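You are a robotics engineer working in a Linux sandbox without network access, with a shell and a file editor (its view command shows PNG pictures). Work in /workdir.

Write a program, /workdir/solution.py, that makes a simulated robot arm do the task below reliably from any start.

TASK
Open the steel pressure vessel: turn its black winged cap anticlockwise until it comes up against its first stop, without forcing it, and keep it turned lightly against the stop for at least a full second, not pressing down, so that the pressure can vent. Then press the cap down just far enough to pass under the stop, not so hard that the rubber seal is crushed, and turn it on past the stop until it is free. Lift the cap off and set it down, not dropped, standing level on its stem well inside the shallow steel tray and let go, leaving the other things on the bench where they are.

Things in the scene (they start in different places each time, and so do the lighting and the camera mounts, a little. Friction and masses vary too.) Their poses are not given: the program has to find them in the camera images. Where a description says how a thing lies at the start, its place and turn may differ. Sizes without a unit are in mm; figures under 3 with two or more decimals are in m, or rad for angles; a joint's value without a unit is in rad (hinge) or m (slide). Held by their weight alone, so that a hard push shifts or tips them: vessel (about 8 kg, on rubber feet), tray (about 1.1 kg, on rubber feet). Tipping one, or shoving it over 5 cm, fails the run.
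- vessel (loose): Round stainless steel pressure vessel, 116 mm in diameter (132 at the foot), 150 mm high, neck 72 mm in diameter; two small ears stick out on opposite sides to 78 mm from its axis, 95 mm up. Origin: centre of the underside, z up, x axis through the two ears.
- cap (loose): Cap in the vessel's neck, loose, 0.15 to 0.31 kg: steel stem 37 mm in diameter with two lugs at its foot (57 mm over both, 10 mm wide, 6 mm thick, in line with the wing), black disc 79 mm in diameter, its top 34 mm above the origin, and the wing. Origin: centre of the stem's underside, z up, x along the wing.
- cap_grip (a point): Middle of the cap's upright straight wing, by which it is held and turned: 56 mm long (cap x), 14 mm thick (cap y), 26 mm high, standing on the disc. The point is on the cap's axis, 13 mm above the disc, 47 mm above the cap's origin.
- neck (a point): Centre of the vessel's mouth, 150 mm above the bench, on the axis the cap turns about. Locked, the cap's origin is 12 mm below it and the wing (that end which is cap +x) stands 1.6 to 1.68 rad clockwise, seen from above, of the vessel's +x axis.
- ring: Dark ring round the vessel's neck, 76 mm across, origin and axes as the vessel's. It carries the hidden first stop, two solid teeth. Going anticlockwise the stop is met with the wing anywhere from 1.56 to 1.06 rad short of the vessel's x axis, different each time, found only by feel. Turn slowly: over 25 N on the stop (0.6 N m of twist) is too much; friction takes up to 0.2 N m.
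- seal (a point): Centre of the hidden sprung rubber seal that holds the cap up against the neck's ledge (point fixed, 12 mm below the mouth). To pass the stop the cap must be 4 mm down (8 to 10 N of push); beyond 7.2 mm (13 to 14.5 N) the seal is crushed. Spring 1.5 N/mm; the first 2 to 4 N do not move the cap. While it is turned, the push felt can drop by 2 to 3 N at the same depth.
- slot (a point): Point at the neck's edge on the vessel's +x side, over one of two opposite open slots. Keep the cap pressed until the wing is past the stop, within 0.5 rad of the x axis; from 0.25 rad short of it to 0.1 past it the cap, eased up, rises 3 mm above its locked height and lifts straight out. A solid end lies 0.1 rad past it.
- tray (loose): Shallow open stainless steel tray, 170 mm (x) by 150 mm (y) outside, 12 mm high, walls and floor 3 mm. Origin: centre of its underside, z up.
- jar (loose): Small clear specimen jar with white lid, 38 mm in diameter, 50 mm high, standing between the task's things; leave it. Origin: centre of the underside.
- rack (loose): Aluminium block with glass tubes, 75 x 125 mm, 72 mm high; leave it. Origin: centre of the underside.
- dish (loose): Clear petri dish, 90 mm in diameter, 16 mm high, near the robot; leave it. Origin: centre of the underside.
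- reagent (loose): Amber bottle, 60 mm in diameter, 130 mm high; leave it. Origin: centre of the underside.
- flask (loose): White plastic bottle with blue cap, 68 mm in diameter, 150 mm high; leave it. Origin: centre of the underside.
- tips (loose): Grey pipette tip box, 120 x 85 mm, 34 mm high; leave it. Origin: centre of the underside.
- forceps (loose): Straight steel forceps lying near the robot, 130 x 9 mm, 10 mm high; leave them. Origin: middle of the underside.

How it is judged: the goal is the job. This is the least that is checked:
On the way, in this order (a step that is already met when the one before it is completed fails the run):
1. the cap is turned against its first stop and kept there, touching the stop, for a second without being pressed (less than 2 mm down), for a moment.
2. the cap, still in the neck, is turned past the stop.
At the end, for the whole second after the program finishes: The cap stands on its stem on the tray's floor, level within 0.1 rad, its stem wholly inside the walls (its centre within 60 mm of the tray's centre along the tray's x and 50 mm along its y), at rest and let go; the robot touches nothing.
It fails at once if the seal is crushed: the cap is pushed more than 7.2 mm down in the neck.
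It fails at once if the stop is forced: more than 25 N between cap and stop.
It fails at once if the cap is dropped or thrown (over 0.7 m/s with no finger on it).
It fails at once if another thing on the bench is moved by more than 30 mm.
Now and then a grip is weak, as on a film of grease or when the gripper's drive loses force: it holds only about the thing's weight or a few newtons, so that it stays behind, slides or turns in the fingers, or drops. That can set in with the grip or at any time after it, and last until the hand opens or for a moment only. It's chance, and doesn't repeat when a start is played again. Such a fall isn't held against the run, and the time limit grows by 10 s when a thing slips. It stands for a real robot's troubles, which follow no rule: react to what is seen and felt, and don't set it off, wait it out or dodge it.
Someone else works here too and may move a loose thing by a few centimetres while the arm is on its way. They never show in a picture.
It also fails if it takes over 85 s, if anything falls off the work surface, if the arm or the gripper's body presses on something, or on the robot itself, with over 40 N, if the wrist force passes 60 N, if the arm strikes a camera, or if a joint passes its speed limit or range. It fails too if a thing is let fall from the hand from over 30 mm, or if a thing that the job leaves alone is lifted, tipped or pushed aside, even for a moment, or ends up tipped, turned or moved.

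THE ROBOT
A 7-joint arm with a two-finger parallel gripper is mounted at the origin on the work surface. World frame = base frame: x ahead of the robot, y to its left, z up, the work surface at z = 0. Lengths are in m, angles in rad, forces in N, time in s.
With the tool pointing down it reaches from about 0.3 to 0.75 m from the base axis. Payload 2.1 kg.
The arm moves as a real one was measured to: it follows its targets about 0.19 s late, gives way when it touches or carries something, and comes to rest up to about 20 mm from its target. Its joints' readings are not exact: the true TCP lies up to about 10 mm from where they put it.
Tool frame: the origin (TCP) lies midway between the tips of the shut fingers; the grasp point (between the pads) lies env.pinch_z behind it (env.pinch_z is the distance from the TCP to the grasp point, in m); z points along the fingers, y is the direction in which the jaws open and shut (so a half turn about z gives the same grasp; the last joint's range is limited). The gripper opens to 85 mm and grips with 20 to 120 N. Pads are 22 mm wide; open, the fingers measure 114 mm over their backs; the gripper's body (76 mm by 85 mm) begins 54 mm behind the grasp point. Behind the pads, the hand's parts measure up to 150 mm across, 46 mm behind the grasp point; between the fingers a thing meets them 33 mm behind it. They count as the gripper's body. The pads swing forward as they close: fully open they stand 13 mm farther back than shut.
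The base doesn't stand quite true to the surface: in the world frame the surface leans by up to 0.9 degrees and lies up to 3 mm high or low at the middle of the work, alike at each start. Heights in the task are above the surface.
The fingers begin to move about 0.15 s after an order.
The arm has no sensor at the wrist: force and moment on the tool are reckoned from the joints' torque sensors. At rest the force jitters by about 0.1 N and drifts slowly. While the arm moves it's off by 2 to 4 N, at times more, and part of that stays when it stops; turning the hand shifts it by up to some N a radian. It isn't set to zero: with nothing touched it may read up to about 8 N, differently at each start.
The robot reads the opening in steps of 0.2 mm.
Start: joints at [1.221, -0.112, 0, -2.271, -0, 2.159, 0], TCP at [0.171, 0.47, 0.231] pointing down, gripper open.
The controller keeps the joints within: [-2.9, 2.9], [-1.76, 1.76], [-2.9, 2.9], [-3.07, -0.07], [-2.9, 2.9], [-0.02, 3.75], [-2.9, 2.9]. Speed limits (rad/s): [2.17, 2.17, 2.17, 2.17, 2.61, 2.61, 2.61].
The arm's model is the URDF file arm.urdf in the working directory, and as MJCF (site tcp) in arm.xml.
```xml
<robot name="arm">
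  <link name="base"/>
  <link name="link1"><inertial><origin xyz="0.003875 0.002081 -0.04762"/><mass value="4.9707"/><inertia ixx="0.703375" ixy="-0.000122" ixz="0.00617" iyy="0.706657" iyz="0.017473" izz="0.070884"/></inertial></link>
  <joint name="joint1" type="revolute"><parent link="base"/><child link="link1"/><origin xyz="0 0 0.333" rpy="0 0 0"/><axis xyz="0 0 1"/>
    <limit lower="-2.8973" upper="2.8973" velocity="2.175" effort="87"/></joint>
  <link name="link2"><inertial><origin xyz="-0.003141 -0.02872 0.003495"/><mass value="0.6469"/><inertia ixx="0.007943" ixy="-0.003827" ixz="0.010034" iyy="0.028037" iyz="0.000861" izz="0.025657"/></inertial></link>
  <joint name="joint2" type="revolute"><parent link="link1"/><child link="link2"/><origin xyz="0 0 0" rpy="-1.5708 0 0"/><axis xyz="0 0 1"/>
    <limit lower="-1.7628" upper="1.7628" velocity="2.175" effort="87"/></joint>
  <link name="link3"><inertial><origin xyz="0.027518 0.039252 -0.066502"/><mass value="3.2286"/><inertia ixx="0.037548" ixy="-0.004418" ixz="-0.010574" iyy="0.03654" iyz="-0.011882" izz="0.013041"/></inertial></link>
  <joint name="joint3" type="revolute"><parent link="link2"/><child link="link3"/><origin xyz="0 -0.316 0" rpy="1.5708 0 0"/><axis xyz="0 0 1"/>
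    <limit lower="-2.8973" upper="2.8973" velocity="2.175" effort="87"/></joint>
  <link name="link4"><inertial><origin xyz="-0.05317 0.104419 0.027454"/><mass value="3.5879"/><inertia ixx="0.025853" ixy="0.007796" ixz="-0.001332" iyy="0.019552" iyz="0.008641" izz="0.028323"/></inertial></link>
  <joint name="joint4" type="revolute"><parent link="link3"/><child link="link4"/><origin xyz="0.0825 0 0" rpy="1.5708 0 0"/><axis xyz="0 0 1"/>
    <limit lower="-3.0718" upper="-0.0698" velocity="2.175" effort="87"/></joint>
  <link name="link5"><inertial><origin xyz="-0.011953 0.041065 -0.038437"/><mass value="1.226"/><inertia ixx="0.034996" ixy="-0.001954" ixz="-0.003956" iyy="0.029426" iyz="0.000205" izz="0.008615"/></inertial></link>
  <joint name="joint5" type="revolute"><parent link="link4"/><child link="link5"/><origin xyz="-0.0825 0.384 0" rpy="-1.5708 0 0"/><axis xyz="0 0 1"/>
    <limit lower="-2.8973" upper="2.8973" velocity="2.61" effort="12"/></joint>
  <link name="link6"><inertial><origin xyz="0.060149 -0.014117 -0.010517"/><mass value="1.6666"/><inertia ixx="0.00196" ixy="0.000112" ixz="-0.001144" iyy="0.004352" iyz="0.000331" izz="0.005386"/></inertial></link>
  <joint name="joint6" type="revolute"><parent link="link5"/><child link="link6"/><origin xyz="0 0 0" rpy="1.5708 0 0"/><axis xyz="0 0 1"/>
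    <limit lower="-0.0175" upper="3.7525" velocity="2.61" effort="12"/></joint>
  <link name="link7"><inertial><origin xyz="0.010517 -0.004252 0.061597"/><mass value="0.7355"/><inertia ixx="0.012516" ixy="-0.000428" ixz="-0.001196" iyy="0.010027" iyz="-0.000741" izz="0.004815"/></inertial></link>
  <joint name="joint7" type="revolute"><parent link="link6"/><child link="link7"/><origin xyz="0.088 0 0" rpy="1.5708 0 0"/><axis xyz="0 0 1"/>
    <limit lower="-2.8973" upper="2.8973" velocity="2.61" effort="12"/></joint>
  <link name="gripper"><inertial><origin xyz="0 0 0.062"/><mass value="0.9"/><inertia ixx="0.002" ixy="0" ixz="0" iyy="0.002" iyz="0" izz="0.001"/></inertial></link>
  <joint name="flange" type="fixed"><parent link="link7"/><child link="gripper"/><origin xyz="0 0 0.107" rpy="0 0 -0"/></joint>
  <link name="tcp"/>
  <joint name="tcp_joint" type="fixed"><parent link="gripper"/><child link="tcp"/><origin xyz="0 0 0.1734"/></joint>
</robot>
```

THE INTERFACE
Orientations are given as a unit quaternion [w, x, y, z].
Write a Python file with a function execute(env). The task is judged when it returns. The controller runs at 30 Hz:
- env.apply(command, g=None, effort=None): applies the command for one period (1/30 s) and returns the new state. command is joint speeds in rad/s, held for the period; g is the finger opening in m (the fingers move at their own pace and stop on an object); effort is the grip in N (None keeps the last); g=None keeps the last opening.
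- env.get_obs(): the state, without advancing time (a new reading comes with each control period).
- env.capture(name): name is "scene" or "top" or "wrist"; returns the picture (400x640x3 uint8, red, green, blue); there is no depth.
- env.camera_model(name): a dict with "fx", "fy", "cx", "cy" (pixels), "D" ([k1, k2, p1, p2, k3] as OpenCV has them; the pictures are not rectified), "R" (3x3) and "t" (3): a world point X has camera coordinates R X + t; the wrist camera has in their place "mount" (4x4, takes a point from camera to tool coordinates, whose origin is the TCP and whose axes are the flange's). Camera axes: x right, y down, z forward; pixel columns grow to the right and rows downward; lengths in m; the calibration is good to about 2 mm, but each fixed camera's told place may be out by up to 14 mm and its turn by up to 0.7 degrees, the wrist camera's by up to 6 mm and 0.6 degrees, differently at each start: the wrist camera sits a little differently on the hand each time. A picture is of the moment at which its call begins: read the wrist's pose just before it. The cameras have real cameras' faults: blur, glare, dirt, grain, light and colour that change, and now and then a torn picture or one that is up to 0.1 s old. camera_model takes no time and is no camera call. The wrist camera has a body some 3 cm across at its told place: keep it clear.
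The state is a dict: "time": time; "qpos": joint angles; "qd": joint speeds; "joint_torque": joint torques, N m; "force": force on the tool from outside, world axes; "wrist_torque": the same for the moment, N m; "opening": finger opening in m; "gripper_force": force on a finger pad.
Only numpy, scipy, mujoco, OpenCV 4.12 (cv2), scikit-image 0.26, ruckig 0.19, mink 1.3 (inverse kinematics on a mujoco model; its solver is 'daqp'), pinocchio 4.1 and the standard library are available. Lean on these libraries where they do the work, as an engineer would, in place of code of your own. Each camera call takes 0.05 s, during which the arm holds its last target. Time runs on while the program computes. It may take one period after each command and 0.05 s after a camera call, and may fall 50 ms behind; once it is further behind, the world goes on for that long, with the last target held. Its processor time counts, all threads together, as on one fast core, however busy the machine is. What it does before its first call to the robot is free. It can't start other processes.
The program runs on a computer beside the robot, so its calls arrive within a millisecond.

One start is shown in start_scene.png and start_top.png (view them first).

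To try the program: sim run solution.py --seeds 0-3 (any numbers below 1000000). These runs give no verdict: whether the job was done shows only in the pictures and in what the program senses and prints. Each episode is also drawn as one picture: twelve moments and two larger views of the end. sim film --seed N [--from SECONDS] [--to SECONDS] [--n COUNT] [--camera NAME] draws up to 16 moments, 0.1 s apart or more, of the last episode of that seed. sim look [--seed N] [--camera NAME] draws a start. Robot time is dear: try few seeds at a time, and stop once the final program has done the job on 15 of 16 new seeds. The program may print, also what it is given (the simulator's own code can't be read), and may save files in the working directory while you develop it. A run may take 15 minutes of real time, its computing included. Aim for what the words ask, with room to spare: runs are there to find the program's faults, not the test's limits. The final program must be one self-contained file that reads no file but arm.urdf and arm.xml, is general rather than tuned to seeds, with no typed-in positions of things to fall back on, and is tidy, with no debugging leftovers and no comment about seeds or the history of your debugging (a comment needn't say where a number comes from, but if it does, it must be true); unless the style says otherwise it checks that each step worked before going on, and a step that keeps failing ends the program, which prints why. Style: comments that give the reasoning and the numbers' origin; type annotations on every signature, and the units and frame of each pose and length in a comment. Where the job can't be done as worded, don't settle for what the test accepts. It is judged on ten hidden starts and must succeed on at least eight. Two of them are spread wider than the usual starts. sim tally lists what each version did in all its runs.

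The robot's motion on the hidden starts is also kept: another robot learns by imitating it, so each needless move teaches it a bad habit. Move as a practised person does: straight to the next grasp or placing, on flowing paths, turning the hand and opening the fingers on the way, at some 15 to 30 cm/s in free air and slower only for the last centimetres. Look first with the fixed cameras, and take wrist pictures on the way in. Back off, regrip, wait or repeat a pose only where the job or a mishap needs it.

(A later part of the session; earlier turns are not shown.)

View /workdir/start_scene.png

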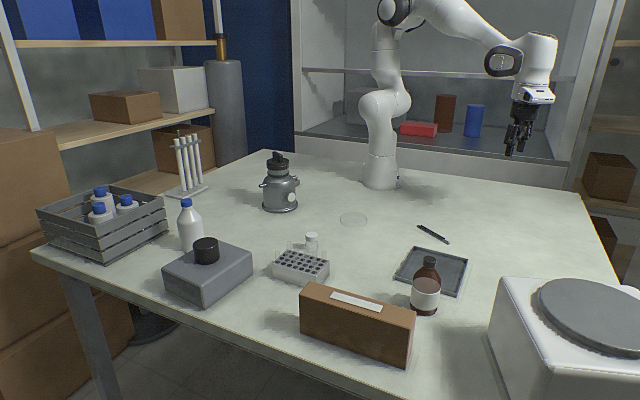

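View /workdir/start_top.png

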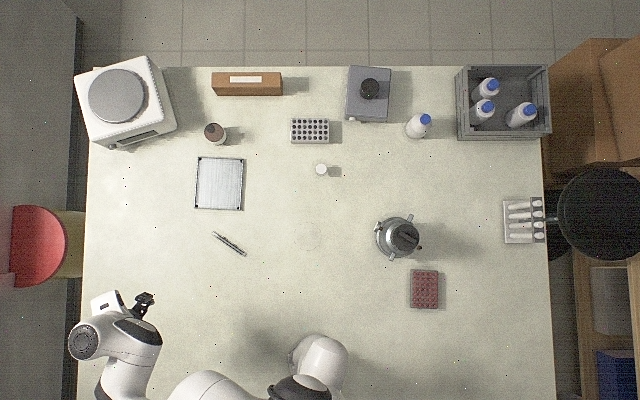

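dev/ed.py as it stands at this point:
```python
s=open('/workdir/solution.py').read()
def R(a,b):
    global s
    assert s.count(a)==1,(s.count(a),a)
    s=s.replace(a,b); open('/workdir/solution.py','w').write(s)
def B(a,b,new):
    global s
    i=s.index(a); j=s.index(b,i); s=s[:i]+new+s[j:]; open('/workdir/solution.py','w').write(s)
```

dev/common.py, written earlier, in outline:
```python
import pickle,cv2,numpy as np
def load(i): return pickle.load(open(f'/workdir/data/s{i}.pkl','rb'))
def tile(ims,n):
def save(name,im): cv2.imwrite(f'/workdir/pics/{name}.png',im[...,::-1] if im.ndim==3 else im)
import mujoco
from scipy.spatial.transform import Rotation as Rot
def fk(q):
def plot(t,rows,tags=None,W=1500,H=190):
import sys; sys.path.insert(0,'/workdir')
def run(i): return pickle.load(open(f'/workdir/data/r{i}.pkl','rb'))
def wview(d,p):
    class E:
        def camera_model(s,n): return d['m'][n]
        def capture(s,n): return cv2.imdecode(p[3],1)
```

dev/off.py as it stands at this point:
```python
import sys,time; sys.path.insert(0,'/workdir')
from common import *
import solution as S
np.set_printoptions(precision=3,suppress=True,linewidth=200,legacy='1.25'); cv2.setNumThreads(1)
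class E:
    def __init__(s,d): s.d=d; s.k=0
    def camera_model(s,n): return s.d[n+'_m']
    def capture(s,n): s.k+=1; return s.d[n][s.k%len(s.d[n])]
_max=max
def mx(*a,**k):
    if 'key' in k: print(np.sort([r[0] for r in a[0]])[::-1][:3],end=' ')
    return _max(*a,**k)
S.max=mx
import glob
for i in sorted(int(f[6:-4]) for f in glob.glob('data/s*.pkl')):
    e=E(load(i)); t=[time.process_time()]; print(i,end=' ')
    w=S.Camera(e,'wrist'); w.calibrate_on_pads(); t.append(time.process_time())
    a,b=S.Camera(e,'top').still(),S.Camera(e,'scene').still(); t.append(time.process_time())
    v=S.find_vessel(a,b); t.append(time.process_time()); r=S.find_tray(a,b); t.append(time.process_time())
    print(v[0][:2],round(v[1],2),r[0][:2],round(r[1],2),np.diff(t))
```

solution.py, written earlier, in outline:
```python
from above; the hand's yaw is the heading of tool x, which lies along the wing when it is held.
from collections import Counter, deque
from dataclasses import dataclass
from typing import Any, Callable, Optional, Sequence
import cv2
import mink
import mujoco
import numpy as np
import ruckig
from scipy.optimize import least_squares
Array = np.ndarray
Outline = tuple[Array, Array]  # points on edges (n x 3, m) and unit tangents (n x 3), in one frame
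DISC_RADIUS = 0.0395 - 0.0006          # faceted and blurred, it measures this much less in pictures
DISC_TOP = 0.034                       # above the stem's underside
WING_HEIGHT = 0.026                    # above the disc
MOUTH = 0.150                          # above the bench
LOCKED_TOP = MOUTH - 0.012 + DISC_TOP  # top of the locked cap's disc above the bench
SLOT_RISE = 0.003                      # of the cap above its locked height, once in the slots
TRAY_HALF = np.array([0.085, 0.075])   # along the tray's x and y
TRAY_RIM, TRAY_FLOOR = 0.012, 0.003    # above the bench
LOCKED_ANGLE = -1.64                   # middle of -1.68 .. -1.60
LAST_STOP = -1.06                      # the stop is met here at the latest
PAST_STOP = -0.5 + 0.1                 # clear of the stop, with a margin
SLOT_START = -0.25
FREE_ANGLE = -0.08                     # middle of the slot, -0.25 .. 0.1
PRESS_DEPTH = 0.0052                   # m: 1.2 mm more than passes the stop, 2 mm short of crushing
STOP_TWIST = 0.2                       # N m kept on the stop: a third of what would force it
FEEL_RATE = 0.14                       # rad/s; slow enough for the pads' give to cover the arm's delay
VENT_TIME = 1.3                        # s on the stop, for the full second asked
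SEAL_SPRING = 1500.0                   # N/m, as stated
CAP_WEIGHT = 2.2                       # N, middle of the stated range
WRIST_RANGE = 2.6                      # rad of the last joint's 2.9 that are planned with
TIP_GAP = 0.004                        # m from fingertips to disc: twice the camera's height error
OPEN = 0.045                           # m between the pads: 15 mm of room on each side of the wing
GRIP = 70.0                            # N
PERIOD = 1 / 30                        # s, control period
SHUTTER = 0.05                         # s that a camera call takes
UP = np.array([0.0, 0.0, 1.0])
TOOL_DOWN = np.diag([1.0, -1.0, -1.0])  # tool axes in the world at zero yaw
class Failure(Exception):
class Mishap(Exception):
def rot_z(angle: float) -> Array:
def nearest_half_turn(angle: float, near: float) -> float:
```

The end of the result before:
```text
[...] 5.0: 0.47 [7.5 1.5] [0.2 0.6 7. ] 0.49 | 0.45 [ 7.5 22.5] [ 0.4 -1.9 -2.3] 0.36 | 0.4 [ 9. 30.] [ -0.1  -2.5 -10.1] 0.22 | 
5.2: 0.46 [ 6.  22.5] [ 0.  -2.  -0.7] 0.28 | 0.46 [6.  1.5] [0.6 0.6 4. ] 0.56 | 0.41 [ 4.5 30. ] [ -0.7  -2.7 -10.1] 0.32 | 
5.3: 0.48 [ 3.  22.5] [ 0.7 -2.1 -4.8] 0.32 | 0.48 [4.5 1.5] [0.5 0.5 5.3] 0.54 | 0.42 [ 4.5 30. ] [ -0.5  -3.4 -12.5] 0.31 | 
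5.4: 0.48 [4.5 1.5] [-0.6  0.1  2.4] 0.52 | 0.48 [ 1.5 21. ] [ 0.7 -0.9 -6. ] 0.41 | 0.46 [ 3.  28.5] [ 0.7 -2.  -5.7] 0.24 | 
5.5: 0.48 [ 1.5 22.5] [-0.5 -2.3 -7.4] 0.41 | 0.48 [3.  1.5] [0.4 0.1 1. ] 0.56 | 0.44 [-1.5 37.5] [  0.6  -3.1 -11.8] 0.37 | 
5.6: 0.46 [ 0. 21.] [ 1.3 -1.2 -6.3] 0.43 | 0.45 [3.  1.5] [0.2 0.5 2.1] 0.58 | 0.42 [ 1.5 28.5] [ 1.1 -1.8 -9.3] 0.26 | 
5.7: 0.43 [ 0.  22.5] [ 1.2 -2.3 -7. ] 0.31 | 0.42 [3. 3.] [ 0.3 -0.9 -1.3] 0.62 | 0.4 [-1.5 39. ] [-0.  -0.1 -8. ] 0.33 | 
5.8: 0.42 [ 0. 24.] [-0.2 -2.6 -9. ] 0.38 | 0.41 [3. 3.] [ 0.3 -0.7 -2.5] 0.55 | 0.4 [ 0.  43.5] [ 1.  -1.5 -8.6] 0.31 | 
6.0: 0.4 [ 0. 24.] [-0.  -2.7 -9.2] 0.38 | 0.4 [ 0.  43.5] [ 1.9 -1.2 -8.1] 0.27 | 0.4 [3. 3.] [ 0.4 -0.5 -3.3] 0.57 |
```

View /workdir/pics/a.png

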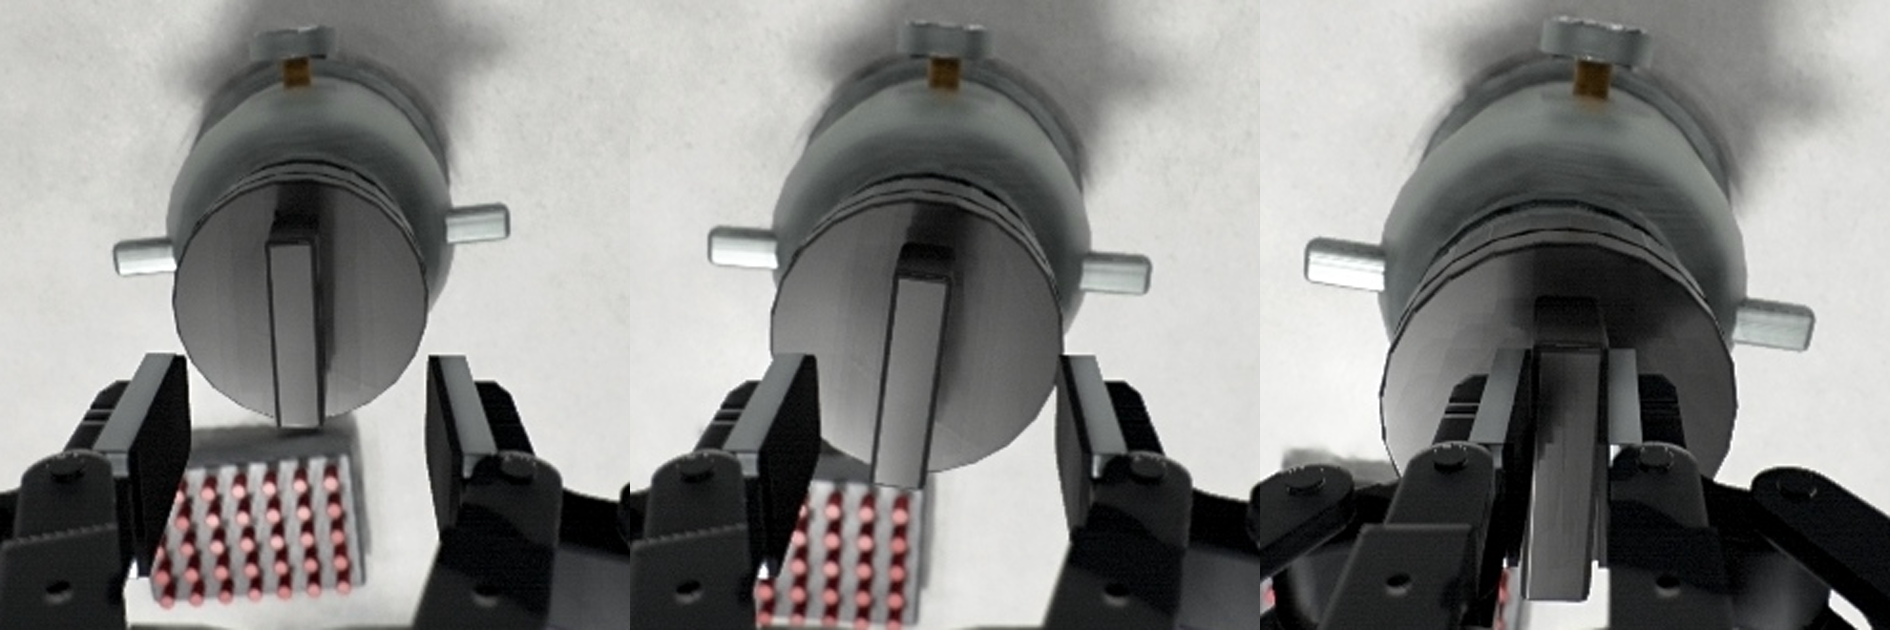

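```bash
cd /workdir; cp solution.py dev/v1.py; python3 - <<'E'
import sys; sys.path.insert(0,'dev')
from ed import R,B
B("def disc_outline","# Vessel frame, m.",'''def circle(radius: float, height: float, count: int) -> Outline:
    """A level circle (m) about the z axis, running anticlockwise."""
    angles = np.linspace(0, 2 * np.pi, count, endpoint=False)
    outward = np.c_[np.cos(angles), np.sin(angles), np.zeros(count)]
    return radius * outward + height * UP, np.cross(UP, outward)


''')
R("# Cap axes, m from the centre of the disc's top: the top edges of the wing, inside their bevel.\n","# Cap axes, m from the centre of the disc's top: the bevelled top edges of the disc and of the wing.\nRIM = circle(DISC_RADIUS, -0.001, 72)\n")
B("            # Going outward, the shape's own","            found = pixels","            rises = profiles[:, 4:] - profiles[:, :-4]\n")
R("Fit a dark shape's parameters to the edges within each reach (pixels) in turn.","Fit a shape's parameters to the steepest outward brightening within each reach (pixels) in turn.")
B("def disc_candidates","def tray_candidates",'''def disc_candidates(view: View, centre: Array, span: float, step: float, spacing: float,
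                    dark: bool) -> list[tuple[float, Array]]:
    """Score and place of the best circles of the disc's size in the level square centre +- span.

    They are sought every `step` and lie `spacing` apart or more; all in m, world. From afar the disc
    is `dark`; from close by it may shine like the steel and show only as a thin line.
    """
    edges, points = view.plan_edges(centre, span, step)
    ticks = step * np.arange(-round(0.048 / step), round(0.048 / step) + 1)
    cells = ticks + 1j * ticks[:, None]
    ring = np.exp(-0.5 * ((np.abs(cells) - DISC_RADIUS) / (0.001 + step / 3)) ** 2)
    power = 1 if dark else 2  # squared as a complex number, a gradient loses its sign
    field = (edges[..., 0] + 1j * edges[..., 1]) ** power
    kernel = ring / ring.sum() * np.exp(1j * power * np.angle(cells))
    scores = cv2.filter2D(field.real, -1, kernel.real) + cv2.filter2D(field.imag, -1, kernel.imag)
    scores *= within_reach(points)
    return [(float(scores[p]), points[p]) for p in peaks(scores, 4, round(spacing / step))]


''')
R("0.86, 0.003, 0.06)","0.86, 0.003, 0.06, dark=True)")
B("def fit_disc","class Camera",'''def fit_disc(view: View, guess: Array, shifts: Array) -> tuple[Array, float]:
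    """Centre of the disc's top (m, world), refined from the best of the trial shifts (m) of a guess.

    Also returns the share of the visible rim that lies on an edge.
    """
    points, tangents = placed(RIM, guess)
    seen = view.visible(points)
    if seen.mean() < 0.4:
        return guess, 0.0
    rim = points[seen], tangents[seen]
    rough = shifts[np.maximum(view.agreement(rim, shifts), 0).mean(1).argmax()]
    shift, share = view.fit(lambda s: placed(rim, s), rough, np.full(3, 0.01), (2, 2))
    return guess + shift, share


def seek_disc(view: View, guess: Array, span: float) -> list[tuple[Array, float]]:
    fits = []
    for _, place in disc_candidates(view, guess, span + 0.045, 0.001, 0.005, dark=False)[:3]:
        shifts = lattice(0.002, 0.001, np.arange(-0.012, 0.013, 0.003))
        shifts[:, :2] += np.outer(shifts[:, 2], (view.eye - place)[:2] / (view.eye - place)[2])
        fits.append(fit_disc(view, place, shifts))
    return fits


''')
E
cat > dev/bench.py <<'E'
from common import *
import solution as S,time
cv2.setNumThreads(1); np.set_printoptions(precision=2,suppress=True,linewidth=220)
G=[];Bd=[];T=[]
for i in (0,1,3,4,5,6,7,8,9,10,11,12,15,100,101,102,103,2007):
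    d=run(i); o=[]; c=d['st']['locked'] if i!=2007 else d['st']['locked']+[.004,-.014,-.003]
    for p in [p for p in d['pics'] if p[0]=='approach' and p[2]['time']<7]:
        v=wview(d,p); t=time.process_time(); F=S.seek_disc(v,c+[.01,-.01,-.003],.12); T.append(time.process_time()-t); s=''
        for k,(q,sh) in enumerate(F):
            e=S.vessel_yaw(v,q); e,es=S.fine_yaw(v,S.EARS,q-[0,0,.172],e,.06); ws=S.fine_yaw(v,S.WING,q,e-1.64,.06)[1]
            dl=(q-c)@v.tool[:3,:3]*1e3; ok=np.linalg.norm(dl)<7
            (G if ok else Bd).append((sh,es,ws,(v.tool[2,3]-c[2])*1e3,*dl,i))
            if ok and not s: s='%d:%.0f/%.1f'%(k,dl[0],-dl[2])
        o.append(s or '--')
    print(i,*o)
G=np.array(G);Bd=np.array(Bd); print(max(T[1:])); print(np.percentile(G[:,:3],[0,2,5,25,50],0)); print(np.percentile(Bd[:,:3],[50,90,98,100],0)); print(Bd[np.argsort(-Bd[:,:3].sum(1))[:14]]); print(np.sort(G[:,:3].sum(1))[:20])
E
python3 dev/bench.py
```

```text
0 0:1/1.9 0:1/-3.0 0:-0/0.3 0:-1/0.4 0:-1/0.3 0:-1/0.0 0:-1/0.0 0:-1/0.5 0:-1/0.2 0:-1/0.6 0:-1/0.5 0:-1/0.3
1 0:2/2.1 0:1/2.2 0:1/2.3 0:2/2.1 0:1/2.1 0:1/2.1 0:1/1.5 0:0/1.0 0:0/0.5 0:-0/0.4 0:-0/0.7 0:-0/0.5 0:-0/0.7 0:-1/0.7 0:-1/0.7 0:-1/0.7
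3 0:2/-0.3 0:2/-0.5 0:3/-0.5 0:3/-0.1 0:2/0.0 0:1/-0.0 0:1/0.2 0:0/0.2 0:0/0.3 0:-0/0.5 0:-0/0.5 0:-0/0.5
4 0:3/-2.2 0:1/-2.1 0:0/-0.7 0:0/-3.0 0:0/-3.0 0:-0/-1.0 0:-0/-0.9 0:0/-3.0 0:0/-3.0 0:0/-3.0 0:0/-3.0 0:-0/-0.5 0:-0/-0.5
5 2:4/-4.2 0:2/0.3 0:2/0.9 0:2/0.7 0:2/0.8 0:2/0.7 0:1/0.1 0:1/0.1 0:1/-0.0 0:1/0.1 0:1/0.2 0:0/0.2 0:0/0.2
6 0:0/-3.0 0:-1/0.8 0:-0/0.8 0:0/0.9 0:0/0.8 0:0/0.2 0:-0/0.1 0:-0/0.5 0:-0/0.2 0:-0/0.3 0:-1/0.4 0:-1/0.5 0:-1/0.6
7 -- 0:2/3.5 0:2/3.3 0:2/3.2 0:2/2.6 0:2/2.0 0:2/1.2 0:1/1.0 0:1/0.6 0:1/0.2 0:1/0.2 0:0/0.3 0:0/0.7 0:-0/0.9 0:-1/0.9
8 0:-2/1.6 0:-1/1.3 0:-1/0.8 0:-0/0.6 0:-0/0.4 0:-0/-0.1 0:-1/0.4 0:-1/0.2 0:-0/-3.0 0:-1/0.0 0:-1/0.2 0:-1/0.2 0:-1/0.3 0:-2/0.4
9 0:3/-3.0 0:2/-3.0 0:2/0.3 0:2/0.1 0:2/0.3 0:1/0.1 0:0/0.1 0:0/0.0 0:0/0.1 0:-0/0.3 0:-0/0.4 0:-1/0.4
10 0:1/-0.9 0:0/-3.0 0:-1/0.2 0:-1/-0.1 0:-1/-0.1 0:-1/-3.0 0:-1/-0.2 0:-1/-0.4 0:-1/-0.0 0:-1/0.2 0:0/-3.0 0:-1/0.2
11 0:4/-1.9 0:3/-3.0 0:1/-0.6 0:1/-0.5 0:0/-0.2 0:1/-3.0 0:1/-3.0 0:-1/-0.1 0:0/-3.0 0:-1/-0.1 0:-1/-0.1 0:-1/0.0 0:-1/0.2
12 1:-2/2.9 0:-0/2.5 0:0/3.1 0:1/1.3 0:1/1.8 0:1/1.7 0:1/1.4 0:1/1.2 0:1/1.2 0:1/0.4 0:0/0.1 0:0/0.0 0:0/0.7 0:-0/0.7 0:-0/0.5 0:-1/0.4
15 0:2/3.5 0:1/2.0 0:0/0.9 0:-0/0.5 0:-1/0.4 0:-1/0.4 0:-1/0.1 0:-1/0.2 0:-1/0.2 0:-1/0.3 0:-1/0.0 0:-1/0.2
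100 0:2/-3.0 0:0/-0.9 0:-1/-0.5 0:-1/-3.0 0:-1/-0.6 0:-1/-0.2 0:-1/-0.1 0:-1/0.0 0:-1/0.2 0:-1/-0.1 0:-1/0.1 0:-1/0.2
101 0:0/1.9 0:1/2.0 0:1/1.3 0:2/0.9 0:1/0.9 0:1/0.9 0:0/1.1 0:-0/0.9 0:-0/0.9 0:-1/0.9 0:-1/0.8
102 0:0/0.2 0:-1/-0.2 0:-2/-0.3 0:-2/-0.0 0:-2/-0.4 0:-2/-0.5 0:-1/-3.0 0:-1/-3.0 0:-1/-3.0 0:-1/-0.5 0:-1/-0.5 0:-1/-0.4
103 0:2/1.7 0:2/1.8 0:2/2.4 0:1/2.8 0:1/2.1 0:1/1.3 0:1/0.5 0:1/-3.0 0:0/0.5 0:0/0.4 0:0/0.4 0:-0/0.7 0:-1/0.7
2007 0:2/4.2 0:2/3.7 1:3/2.2 0:3/2.2 0:4/2.0 0:4/1.9 0:4/1.8 0:3/2.0 0:3/1.9 1:2/2.4 1:2/2.7 1:2/1.8 1:2/1.8 1:3/1.5 1:3/1.5 1:2/1.7 1:2/2.2 1:2/2.3 1:1/2.2
0.03761394999999901
[[0.24 0.42 0.45]
 [0.5  0.52 0.64]
 [0.54 0.64 0.69]
 [0.75 0.74 0.78]
 [0.85 0.78 0.81]]
[[0.4  0.49 0.54]
 [0.51 0.65 0.77]
 [0.6  0.73 0.84]
 [0.94 0.81 0.91]]
[[  0.71   0.8    0.77  94.49  -2.67   2.43  -6.63   0.  ]
 [  0.94   0.65   0.69  94.44   4.55   2.92   4.82  11.  ]
 [  0.67   0.76   0.81  91.81  -3.29   3.23  -6.25   0.  ]
 [  0.54   0.81   0.77  30.42  -1.68  -0.38   8.94  10.  ]
 [  0.55   0.8    0.76  19.02  -1.6   -0.8    8.64  10.  ]
 [  0.64   0.7    0.77  66.44  -3.22  -1.9   -7.5  103.  ]
 [  0.47   0.73   0.87  68.54  -4.32  -0.94  -9.83  15.  ]
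 [  0.71   0.54   0.82  93.25   1.76  -5.47  -4.09   7.  ]
 [  0.67   0.68   0.71  90.6   -3.95  -1.83  -9.89 103.  ]
 [  0.54   0.71   0.8   73.69  -2.34  -4.    -7.5    7.  ]
 [  0.48   0.69   0.88  52.59  -5.45  -2.23 -11.79  15.  ]
 [  0.48   0.81   0.75  43.34  -1.6    0.18  10.48  10.  ]
 [  0.46   0.71   0.83  82.76  -4.79  -0.72 -11.31  15.  ]
 [  0.56   0.7    0.74  92.23  -2.46   0.23  -6.81 102.  ]]
[1.32 1.53 1.72 1.74 1.8  1.8  1.84 1.85 1.96 1.98 1.99 2.02 2.02 2.03 2.04 2.05 2.05 2.08 2.08 2.09]
```

```bash
cd /workdir; python3 - <<'E'
import sys; sys.path.insert(0,'dev')
from ed import R,B
B("            def misfit(trial","        return values, float",'''            def misfit(change: Array) -> Array:
                across = np.sum((self.project(shape(values + change)[0]) - found) * normals, axis=1)
                return np.r_[across * clear, (values + change - guess) / spread]

            result = least_squares(misfit, np.zeros(len(guess)), loss="soft_l1", f_scale=0.4, x_scale=spread,
                                   max_nfev=8)
            values = values + result.x
''')
B("def fit_disc","class Camera",'''def fit_disc(view: View, guesses: Sequence[Array], shifts: Array) -> Optional[Array]:
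    """Centre of the disc's top, refined from the guess and trial shift that fit best (all m, world).

    None if no fit has over half of the visible rim on an edge.
    """
    best, best_share = None, 0.55
    for guess in guesses:
        points, tangents = placed(RIM, guess)
        seen = view.visible(points)
        if seen.mean() < 0.4:
            continue
        rim = points[seen], tangents[seen]
        # Whether the rim shows as a step or as a thin dark line, it gets brighter just outside.
        rough = shifts[np.maximum(view.agreement(rim, shifts), 0).mean(1).argmax()]
        shift, share = view.fit(lambda s: placed(rim, s), rough, np.full(3, 0.01), (2, 2))
        if share > best_share:
            best, best_share = guess + shift, share
    return best


def seek_disc(view: View, guess: Array, span: float) -> Optional[Array]:
    """As fit_disc, for one guess (m, world) that may be out by `span` (m) sideways and 12 mm in height."""
    # From some heights the cap's skirt and the vessel's body look just as large and round, so try several.
    places = [place for _, place in disc_candidates(view, guess, span + 0.045, 0.001, 0.005, dark=False)]
    shifts, sight = lattice(0.002, 0.001, np.linspace(-0.012, 0.012, 9)), view.eye - places[0]
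    shifts[:, :2] += np.outer(shifts[:, 2], sight[:2] / sight[2])  # heights are tried along the line of sight
    return fit_disc(view, places, shifts)


''')
B("    def in_hand","    def held_disc",'''    def in_hand(self, view: View, sideways: float, lengthways: float) -> Optional[Array]:
        """Where the disc is in the fingers (m, tool), if within these distances (m) of where it was."""
        heights = np.arange(-lengthways, min(lengthways, self.held[2] + 0.002), 0.001)
        disc = fit_disc(view, [self.held_disc()], lattice(sideways, 0.001, heights))
        return None if disc is None else (disc - view.tool[:3, 3]) @ view.tool[:3, :3]

''')
R("""        for reaches in ((8, 4, 2), (20, 8, 2)):
            seen = self.in_hand(reaches)
""","""        for sideways, lengthways in ((0.001, 0.008), (0.004, 0.02)):
            seen = self.in_hand(self.glance(), sideways, lengthways)
""")
R("(self.in_hand() for _ in range(3))","(self.in_hand(self.glance(), 0.005, 0.008) for _ in range(3))")
R("seen = self.in_hand((20, 8, 2))","seen = self.in_hand(self.glance(), 0.004, 0.02)")
B("            disc = fit_disc(view, [self.held_disc()], (12","            if distance < 0.12 and",'''            seen = self.in_hand(view, 0.001, 0.012)
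            if seen is not None and seen[2] - self.held[2] > 0.002:
                # It is sliding and there is no nearer place to put it: squeeze harder and allow for it.
                arm.effort, self.held = 120.0, seen
''')
R("""            ears = fine_yaw(view, EARS, disc - LOCKED_TOP * UP, rough, 0.06)[0]
            return np.r_[disc, ears + LOCKED_ANGLE, ears]
""","""            ears, score = fine_yaw(view, EARS, disc - LOCKED_TOP * UP, rough, 0.06)
            # Only the true disc has both the ears and the wing where they belong.
            score += fine_yaw(view, WING, disc, ears + LOCKED_ANGLE, 0.03)[1]
            return np.r_[disc, ears + LOCKED_ANGLE, ears] if score > 1.2 else None
""")
R("""            agreed = len(sightings) > 3 and np.linalg.norm(sightings[-1][:2] - sightings[-2][:2]) < 0.006
""","""            scatter = np.ptp(sightings[-2:], axis=0)
            agreed = len(sightings) > 3 and np.linalg.norm(scatter[:3]) < 0.006 and scatter[3] < 0.08
""")
R("""            self.held = np.median(looks, axis=0)
        self.feel_hold()
""","""            self.held = np.median(looks, axis=0)
        self.feel_hold()
        if np.linalg.norm(self.held - TIP_GAP * UP) > 0.006:
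            raise Mishap("the wing is not in the middle of the pads")
""")
R("""        self.stop, self.vent_twist, self.locked =""","""        if arm.pose[3] - self.ears < FIRST_STOP - 0.07:
            raise Mishap("the cap jammed short of its stop")
        self.stop, self.vent_twist, self.locked =""")
R("LAST_STOP = -1.06                      # the stop is met here at the latest","FIRST_STOP, LAST_STOP = -1.56, -1.06   # the stop is met between these")
R("deadline, next_look, turning = arm.time + 10, arm.time, False","began, next_look, turning = arm.time, arm.time, False")
R("""            if arm.time > deadline:
                raise Mishap("the cap did not go down""","""            if arm.time - began > (9 if turning else 3.5):
                raise Mishap("the cap did not go down""")
R("self.arm.time > 75","self.arm.time > 70")
E
cat > dev/bench.py <<'E'
from common import *
import solution as S,time,types
cv2.setNumThreads(1); np.set_printoptions(precision=1,suppress=True,linewidth=220)
T=[];T2=[]
for i in sys.argv[1:] or (0,1,3,4,5,6,7,8,9,10,11,12,15,100,101,102,103,2007):
    d=run(i); o=[]; c=d['st']['locked'] if i!=2007 else d['st']['locked']+[.004,-.014,-.003]
    j=S.Job.__new__(S.Job); j.handled=False; j.ears=d['st']['ears']; j.disc=c+[.01,-.01,-.003]
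    for p in [p for p in d['pics'] if p[0]=='approach' and p[2]['time']<7]:
        v=wview(d,p); j.glance=lambda:v; j.arm=types.SimpleNamespace(pose=[0,0,0,j.ears-1.64]); t=time.process_time(); s=j.sight_cap(.12 if len(o)<3 else .06); T.append(time.process_time()-t)
        o.append('--' if s is None else '%.1f/%.0f'%((s[2]-c[2])*1e3,(s[4]-j.ears)*100))
    print(i,*o); o=[]; j.held=np.array([0 if i!=2007 else .01,0,.004])
    for k,p in enumerate([p for p in d['pics'] if p[0] in('grip','vent','unlock','lift_off','ease_up','carry')]):
        v=wview(d,p); j.arm.tool=v.tool; t=time.process_time(); s=j.in_hand(v,.004,.02); T2.append(time.process_time()-t)
        o.append('--' if s is None else '%.1f'%(s[2]*1e3))
        if s is not None and p[0]=='grip': j.held=s
    print('     ',j.held*1e3,*o[:38])
print(np.percentile(T,[50,95])*1e3,np.percentile(T2,[50,95])*1e3)
E
python3 dev/bench.py; python3 dev/off.py | cut -c1-90
```

```text
0 1.9/2 0.9/2 0.3/2 0.4/2 0.3/2 0.0/2 0.0/2 0.5/2 0.2/3 0.6/3 0.5/0 0.3/0
      [-0.8 -0.   1.7] 1.5 1.7 1.7 1.4 1.4 1.5 1.4 1.2 1.4 1.4 1.4 1.5 1.7 1.5 1.4 1.5 1.4 1.4 1.4 1.3 1.3 1.6 1.6 1.0 0.8 1.3 1.3 1.5 1.4 1.5 1.4 1.5 1.4 1.3 1.4 1.5 1.6
1 2.1/-7 2.2/0 2.3/2 2.2/0 2.1/0 2.1/1 1.5/0 1.0/1 0.5/1 0.4/1 0.7/1 0.5/1 0.7/1 0.7/1 0.7/1 0.7/2
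      [-1.7  0.2  4.8] 4.9 4.8 4.8 5.1 5.2 5.0 5.0 5.1 5.0 4.9 4.9 4.9 5.0 5.0 5.1 4.9 4.9 4.9 4.8 4.8 4.9 5.0 5.0 5.0 4.9 4.8 4.9 4.8 4.9 4.8 5.0 5.0 5.0 4.9 4.9 5.2
3 -0.9/3 -0.9/-1 -0.5/-0 -0.1/-0 -0.0/-0 -0.0/-0 0.2/-0 0.2/-0 0.3/-0 0.5/-0 0.5/-0 0.5/0
      [-0.8  0.3  6.3] 3.4 3.3 3.5 5.7 5.7 5.7 6.2 6.2 6.3 6.2 6.2 6.1 6.1 6.2 6.0 6.1 6.2 6.2 6.1 6.2 6.2 6.4 6.2 6.0 6.2 6.1 6.1 6.1 6.2 6.3 6.5 6.5 6.8 6.6 6.4 6.4 6.3 6.4
4 -5.1/2 -4.2/3 -0.7/3 -2.2/2 -1.0/3 -1.9/1 -0.9/3 -0.8/1 -0.7/4 -0.6/2 -0.6/1 -0.5/1 -2.2/1
      [-0.3  0.2  7.4] 5.1 5.2 5.1 5.1 5.2 7.4 7.4 7.4 7.4 7.4 7.4 7.5 7.5 7.2 7.2 7.3 7.3 7.4 7.4 7.4 7.4 7.4 7.3 7.3 7.3 7.3 7.4 7.3 7.5 7.2 7.2 7.1 7.0 7.2 7.2 7.2 7.2 7.4
5 -3.8/-1 0.1/-0 0.9/-1 0.7/-1 0.8/-1 0.7/0 0.1/-1 0.1/-0 -0.0/-0 0.1/-0 0.2/-0 0.2/-0 0.2/-0
      [-2.5  0.1  4.5] 4.7 4.4 4.5 4.5 4.5 4.5 4.4 4.4 4.4 4.5 4.5 4.5 4.4 4.5 4.6 4.4 4.3 4.3 4.2 4.4 4.4 4.8 4.4 4.6 4.5 4.4 4.5 4.5 4.5 4.5 4.7 4.6 4.5 4.5 4.1 4.9 4.6
6 1.9/1 0.8/0 0.6/-0 0.9/-0 0.5/0 0.0/-0 0.1/0 0.5/0 0.2/0 0.3/-0 0.4/0 0.5/0 0.6/0
      [-2.1  0.1  4.6] 4.7 4.7 4.6 4.7 4.6 4.4 4.6 4.5 4.5 4.7 4.7 4.9 4.8 4.7 4.6 4.6 4.6 4.7 4.7 4.7 4.7 4.7 4.8 4.8 4.7 4.8 4.8 4.7 4.6 4.7 4.7 4.8
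7 4.1/5 3.5/5 3.3/1 3.2/-1 2.6/-2 1.9/0 1.2/0 1.0/0 0.6/0 0.2/0 0.2/0 0.3/0 0.7/0 0.9/0 0.9/0
      [-2.2 -0.1  4.3] 4.3 4.3 4.3 4.2 4.2 4.2 4.3 4.2 4.2 4.2 4.3 4.3 4.3 4.3 4.3 4.2 4.2 4.2 4.1 4.1 4.2 4.2 4.1 4.0 4.3 4.3 4.3 4.3 4.3 4.2 4.2 --
8 1.6/0 1.3/-1 0.8/-1 0.6/1 0.4/-0 -0.1/-0 0.4/-0 0.2/-0 0.1/-0 0.0/-0 0.2/-0 0.2/0 0.3/0 0.4/0
      [-2.5  0.3  2. ] 2.1 1.9 2.0 2.2 2.2 2.2 2.1 2.1 2.1 1.9 2.0 2.0 2.0 2.1 2.1 2.2 2.2 2.1 2.1 2.0 1.9 1.9 2.0 2.2 2.0 2.1 2.2 2.0 2.0 2.1 2.1 2.1 2.1 2.0 --
9 -0.0/1 0.5/-0 0.3/-1 0.1/-1 0.3/-0 0.1/-0 0.1/-0 0.0/-0 0.1/-0 0.3/-0 0.4/-0 0.4/-0
      [-1.6  0.1  3.8] 3.9 3.8 3.8 3.6 3.6 3.7 3.7 3.4 3.7 3.6 3.5 3.7 3.5 3.6 3.5 3.4 3.7 3.7 3.7 3.6 3.8 3.7 3.8 3.7 3.7 3.7 3.7 3.7 3.7 3.8 3.7 3.5 3.8 4.0 3.8 4.0
10 0.4/2 -1.3/2 0.2/2 -0.1/2 -0.1/2 -0.5/1 -0.2/1 -0.4/1 -0.0/1 0.0/1 0.2/1 0.3/2
      [2.2 0.2 3.9] 5.3 5.3 5.3 5.1 5.0 4.9 4.8 4.9 0.1 -0.0 0.3 1.8 1.7 1.7 1.7 1.6 1.6 1.6 1.8 1.6 1.7 2.0 1.7 0.0 0.3 0.1 3.5 3.6 3.6 3.5 3.7 3.6 3.6 3.7 3.8 3.9 3.8 3.8
11 -3.8/-1 -0.7/-1 -1.0/-0 -0.5/-0 -0.2/-0 -0.1/-1 -0.4/-1 -0.1/-1 -1.1/-0 -0.1/-1 -0.1/-1 0.0/-0 0.2/-0
      [-1.6 -0.   4.4] 5.0 5.0 5.0 4.4 4.4 4.4 4.2 4.1 4.3 4.3 4.3 4.3 4.4 4.4 4.4 4.4 4.4 4.5 4.5 4.2 4.2 4.1 4.1 4.2 4.2 4.4 4.1 4.0 4.2 4.1 4.1 4.1 3.9 3.9 4.0 4.0 4.0 4.0
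12 -- 2.5/-1 3.1/-1 1.3/-1 1.8/-1 1.7/-1 1.4/-1 1.2/-1 1.2/-1 0.4/0 0.1/0 0.0/0 0.7/0 0.7/0 0.5/-1 0.4/0
      [-0.4 -0.   5.1] 4.6 4.6 4.7 4.5 4.5 4.5 4.5 1.2 0.1 -0.1 1.3 1.3 1.3 1.2 1.3 1.3 1.2 1.2 1.3 1.2 1.2 1.1 1.0 0.5 0.7 0.9 1.1 1.1 3.7 6.9 5.2 5.2 5.2 5.2 5.2 5.2 5.2 5.3
15 3.5/2 2.0/-2 -2.1/-0 0.5/-1 -2.5/-0 0.4/0 0.1/0 0.2/0 0.2/0 0.3/0 0.0/0 0.2/0
      [-0.6 -0.   5.2] 5.2 5.2 5.2 5.4 5.4 5.3 5.1 5.2 5.2 5.3 5.2 5.3 5.4 5.4 5.4 5.4 5.3 5.3 5.2 5.2 5.1 5.4 5.3 5.3 5.1 5.3 5.3 5.2 5.3 34.2
100 -2.6/2 -1.3/0 -0.5/0 -0.4/1 -0.6/3 -0.2/1 -0.0/3 0.0/3 0.2/1 -0.1/1 0.1/1 0.2/0
      [-2.3 -0.2  2.6] 1.0 1.0 1.0 2.6 2.6 2.6 2.7 2.7 2.7 2.6 2.5 2.6 2.6 2.7 2.5 2.5 2.5 2.6 2.7 2.5 2.4 2.5 2.3 2.4 2.3 2.3 2.4 2.7 2.3 2.2 2.5 2.1 2.4 2.6 2.6 2.5 2.3
101 1.9/0 1.8/0 1.3/-1 0.9/0 0.9/0 0.9/0 1.1/0 0.9/0 0.9/0 0.9/0 0.8/1
      [-2.9  0.2  2.4] 2.5 2.4 2.4 2.6 2.6 2.6 2.6 2.7 2.5 2.7 2.7 2.7 2.7 2.8 2.9 2.8 2.8 2.7 2.8 2.6 2.8 2.7 2.8 3.1 3.0 3.1 3.1 3.0 2.9 2.9 2.5
102 0.2/-1 -0.3/-1 -0.3/-1 -0.0/-1 -0.4/-1 -0.5/0 -0.6/0 -0.7/0 -0.5/0 -0.5/0 -0.5/0 -0.4/0
      [-0.4 -0.1  2.3] 2.2 2.2 2.3 2.5 2.4 2.4 2.5 2.2 2.3 2.3 2.1 2.2 2.3 2.3 2.4 2.3 2.5 2.2 2.3 2.3 2.3 2.3 2.3 2.3 2.2 2.2 2.0 2.4 2.3 2.4 2.0 2.2 2.1 2.1 2.0 2.1 2.2 2.3
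103 -- 1.8/-1 2.4/-1 -1.5/-1 2.1/-1 1.2/0 0.5/0 0.5/0 0.5/0 0.4/-1 0.4/0 0.7/0 0.7/0
      [-1.7  0.3  3.5] 3.6 3.5 3.5 3.6 3.5 3.6 3.4 3.3 3.4 3.2 3.3 3.5 3.4 3.4 3.5 3.4 3.4 3.5 3.5 3.5 3.5 3.5 3.5 3.4 3.5 3.7 3.7 3.5 3.5 3.4 3.4 3.4 3.5 3.2 3.5 3.3 3.5 3.3
2007 -- 3.7/-22 2.0/-22 2.2/-24 1.9/-24 1.9/-22 1.8/-22 2.0/-24 1.9/-22 2.5/-22 2.5/-22 2.3/-22 1.8/-22 1.5/-22 1.5/-23 1.7/-23 2.2/-22 2.3/-22 1.9/-22
      [13.6  2.6 15.5] 15.6 15.7 15.5 17.9 17.9 17.9 17.2 15.2 16.0 15.4 15.4 15.3 15.6 15.8 15.6 15.8 15.5 17.3 16.3 16.5 16.3 18.1 16.6 16.2 16.3 15.6 15.2 14.9 15.3 15.3 15.5 15.3 16.3 -- -- -- -- --
[44.6 51.3] [ 9.  10.7]
0 [1.571 1.062 0.88 ] [2.977 1.626 1.554] [0.652 0.28 ] -0.49 [ 0.585 -0.209] 0.1 [0.025 0
1 [1.598 1.265 1.209] [2.984 1.873 1.85 ] [ 0.487 -0.284] 0.47 [0.603 0.275] 0.0 [0.019 0.
2 [1.459 1.111 1.071] [2.573 1.495 1.39 ] [0.502 0.274] -0.41 [ 0.625 -0.18 ] -0.21 [0.021
3 [1.673 1.152 0.957] [2.701 1.796 1.708] [ 0.535 -0.281] 0.07 [0.523 0.194] -0.21 [0.02  
4 [1.673 1.14  1.1  ] [2.816 1.703 1.63 ] [0.568 0.13 ] -0.45 [ 0.597 -0.276] -0.21 [0.019
5 [1.546 1.073 1.045] [2.769 1.611 1.226] [ 0.43  -0.287] -0.21 [0.557 0.296] -0.31 [0.02 
6 [1.622 1.179 1.036] [2.474 1.422 1.38 ] [0.625 0.142] -0.13 [ 0.521 -0.121] -0.1 [0.02  
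7 [1.628 1.103 1.1  ] [3.028 2.38  1.728] [ 0.424 -0.221] -0.29 [0.535 0.313] 0.21 [0.02  
8 [1.687 1.166 1.009] [2.99  1.465 1.379] [0.565 0.319] 0.27 [ 0.48  -0.248] -0.1 [0.022 0
9 [1.678 1.239 0.983] [2.223 1.513 1.43 ] [ 0.535 -0.122] 0.27 [0.494 0.276] 0.21 [0.018 0
10 [1.68  1.101 1.087] [3.017 2.033 1.911] [0.502 0.163] -0.33 [ 0.543 -0.246] 0.21 [0.019
11 [1.681 1.192 1.06 ] [2.786 1.668 1.126] [0.46  0.292] -0.49 [ 0.442 -0.27 ] -0.21 [0.02
12 [1.666 1.106 1.069] [2.959 1.899 1.802] [ 0.421 -0.182] -0.29 [0.458 0.178] -0.21 [0.01
13 [1.664 0.992 0.98 ] [2.88  1.678 1.255] [ 0.532 -0.155] -0.25 [0.588 0.138] -0.31 [0.01
14 [1.539 1.053 1.011] [2.737 1.669 1.405] [ 0.457 -0.101] 0.39 [0.496 0.12 ] 0.1 [0.02  0
15 [1.647 1.175 1.066] [2.669 1.805 1.721] [0.514 0.223] -0.41 [ 0.628 -0.315] -0.1 [0.02
```

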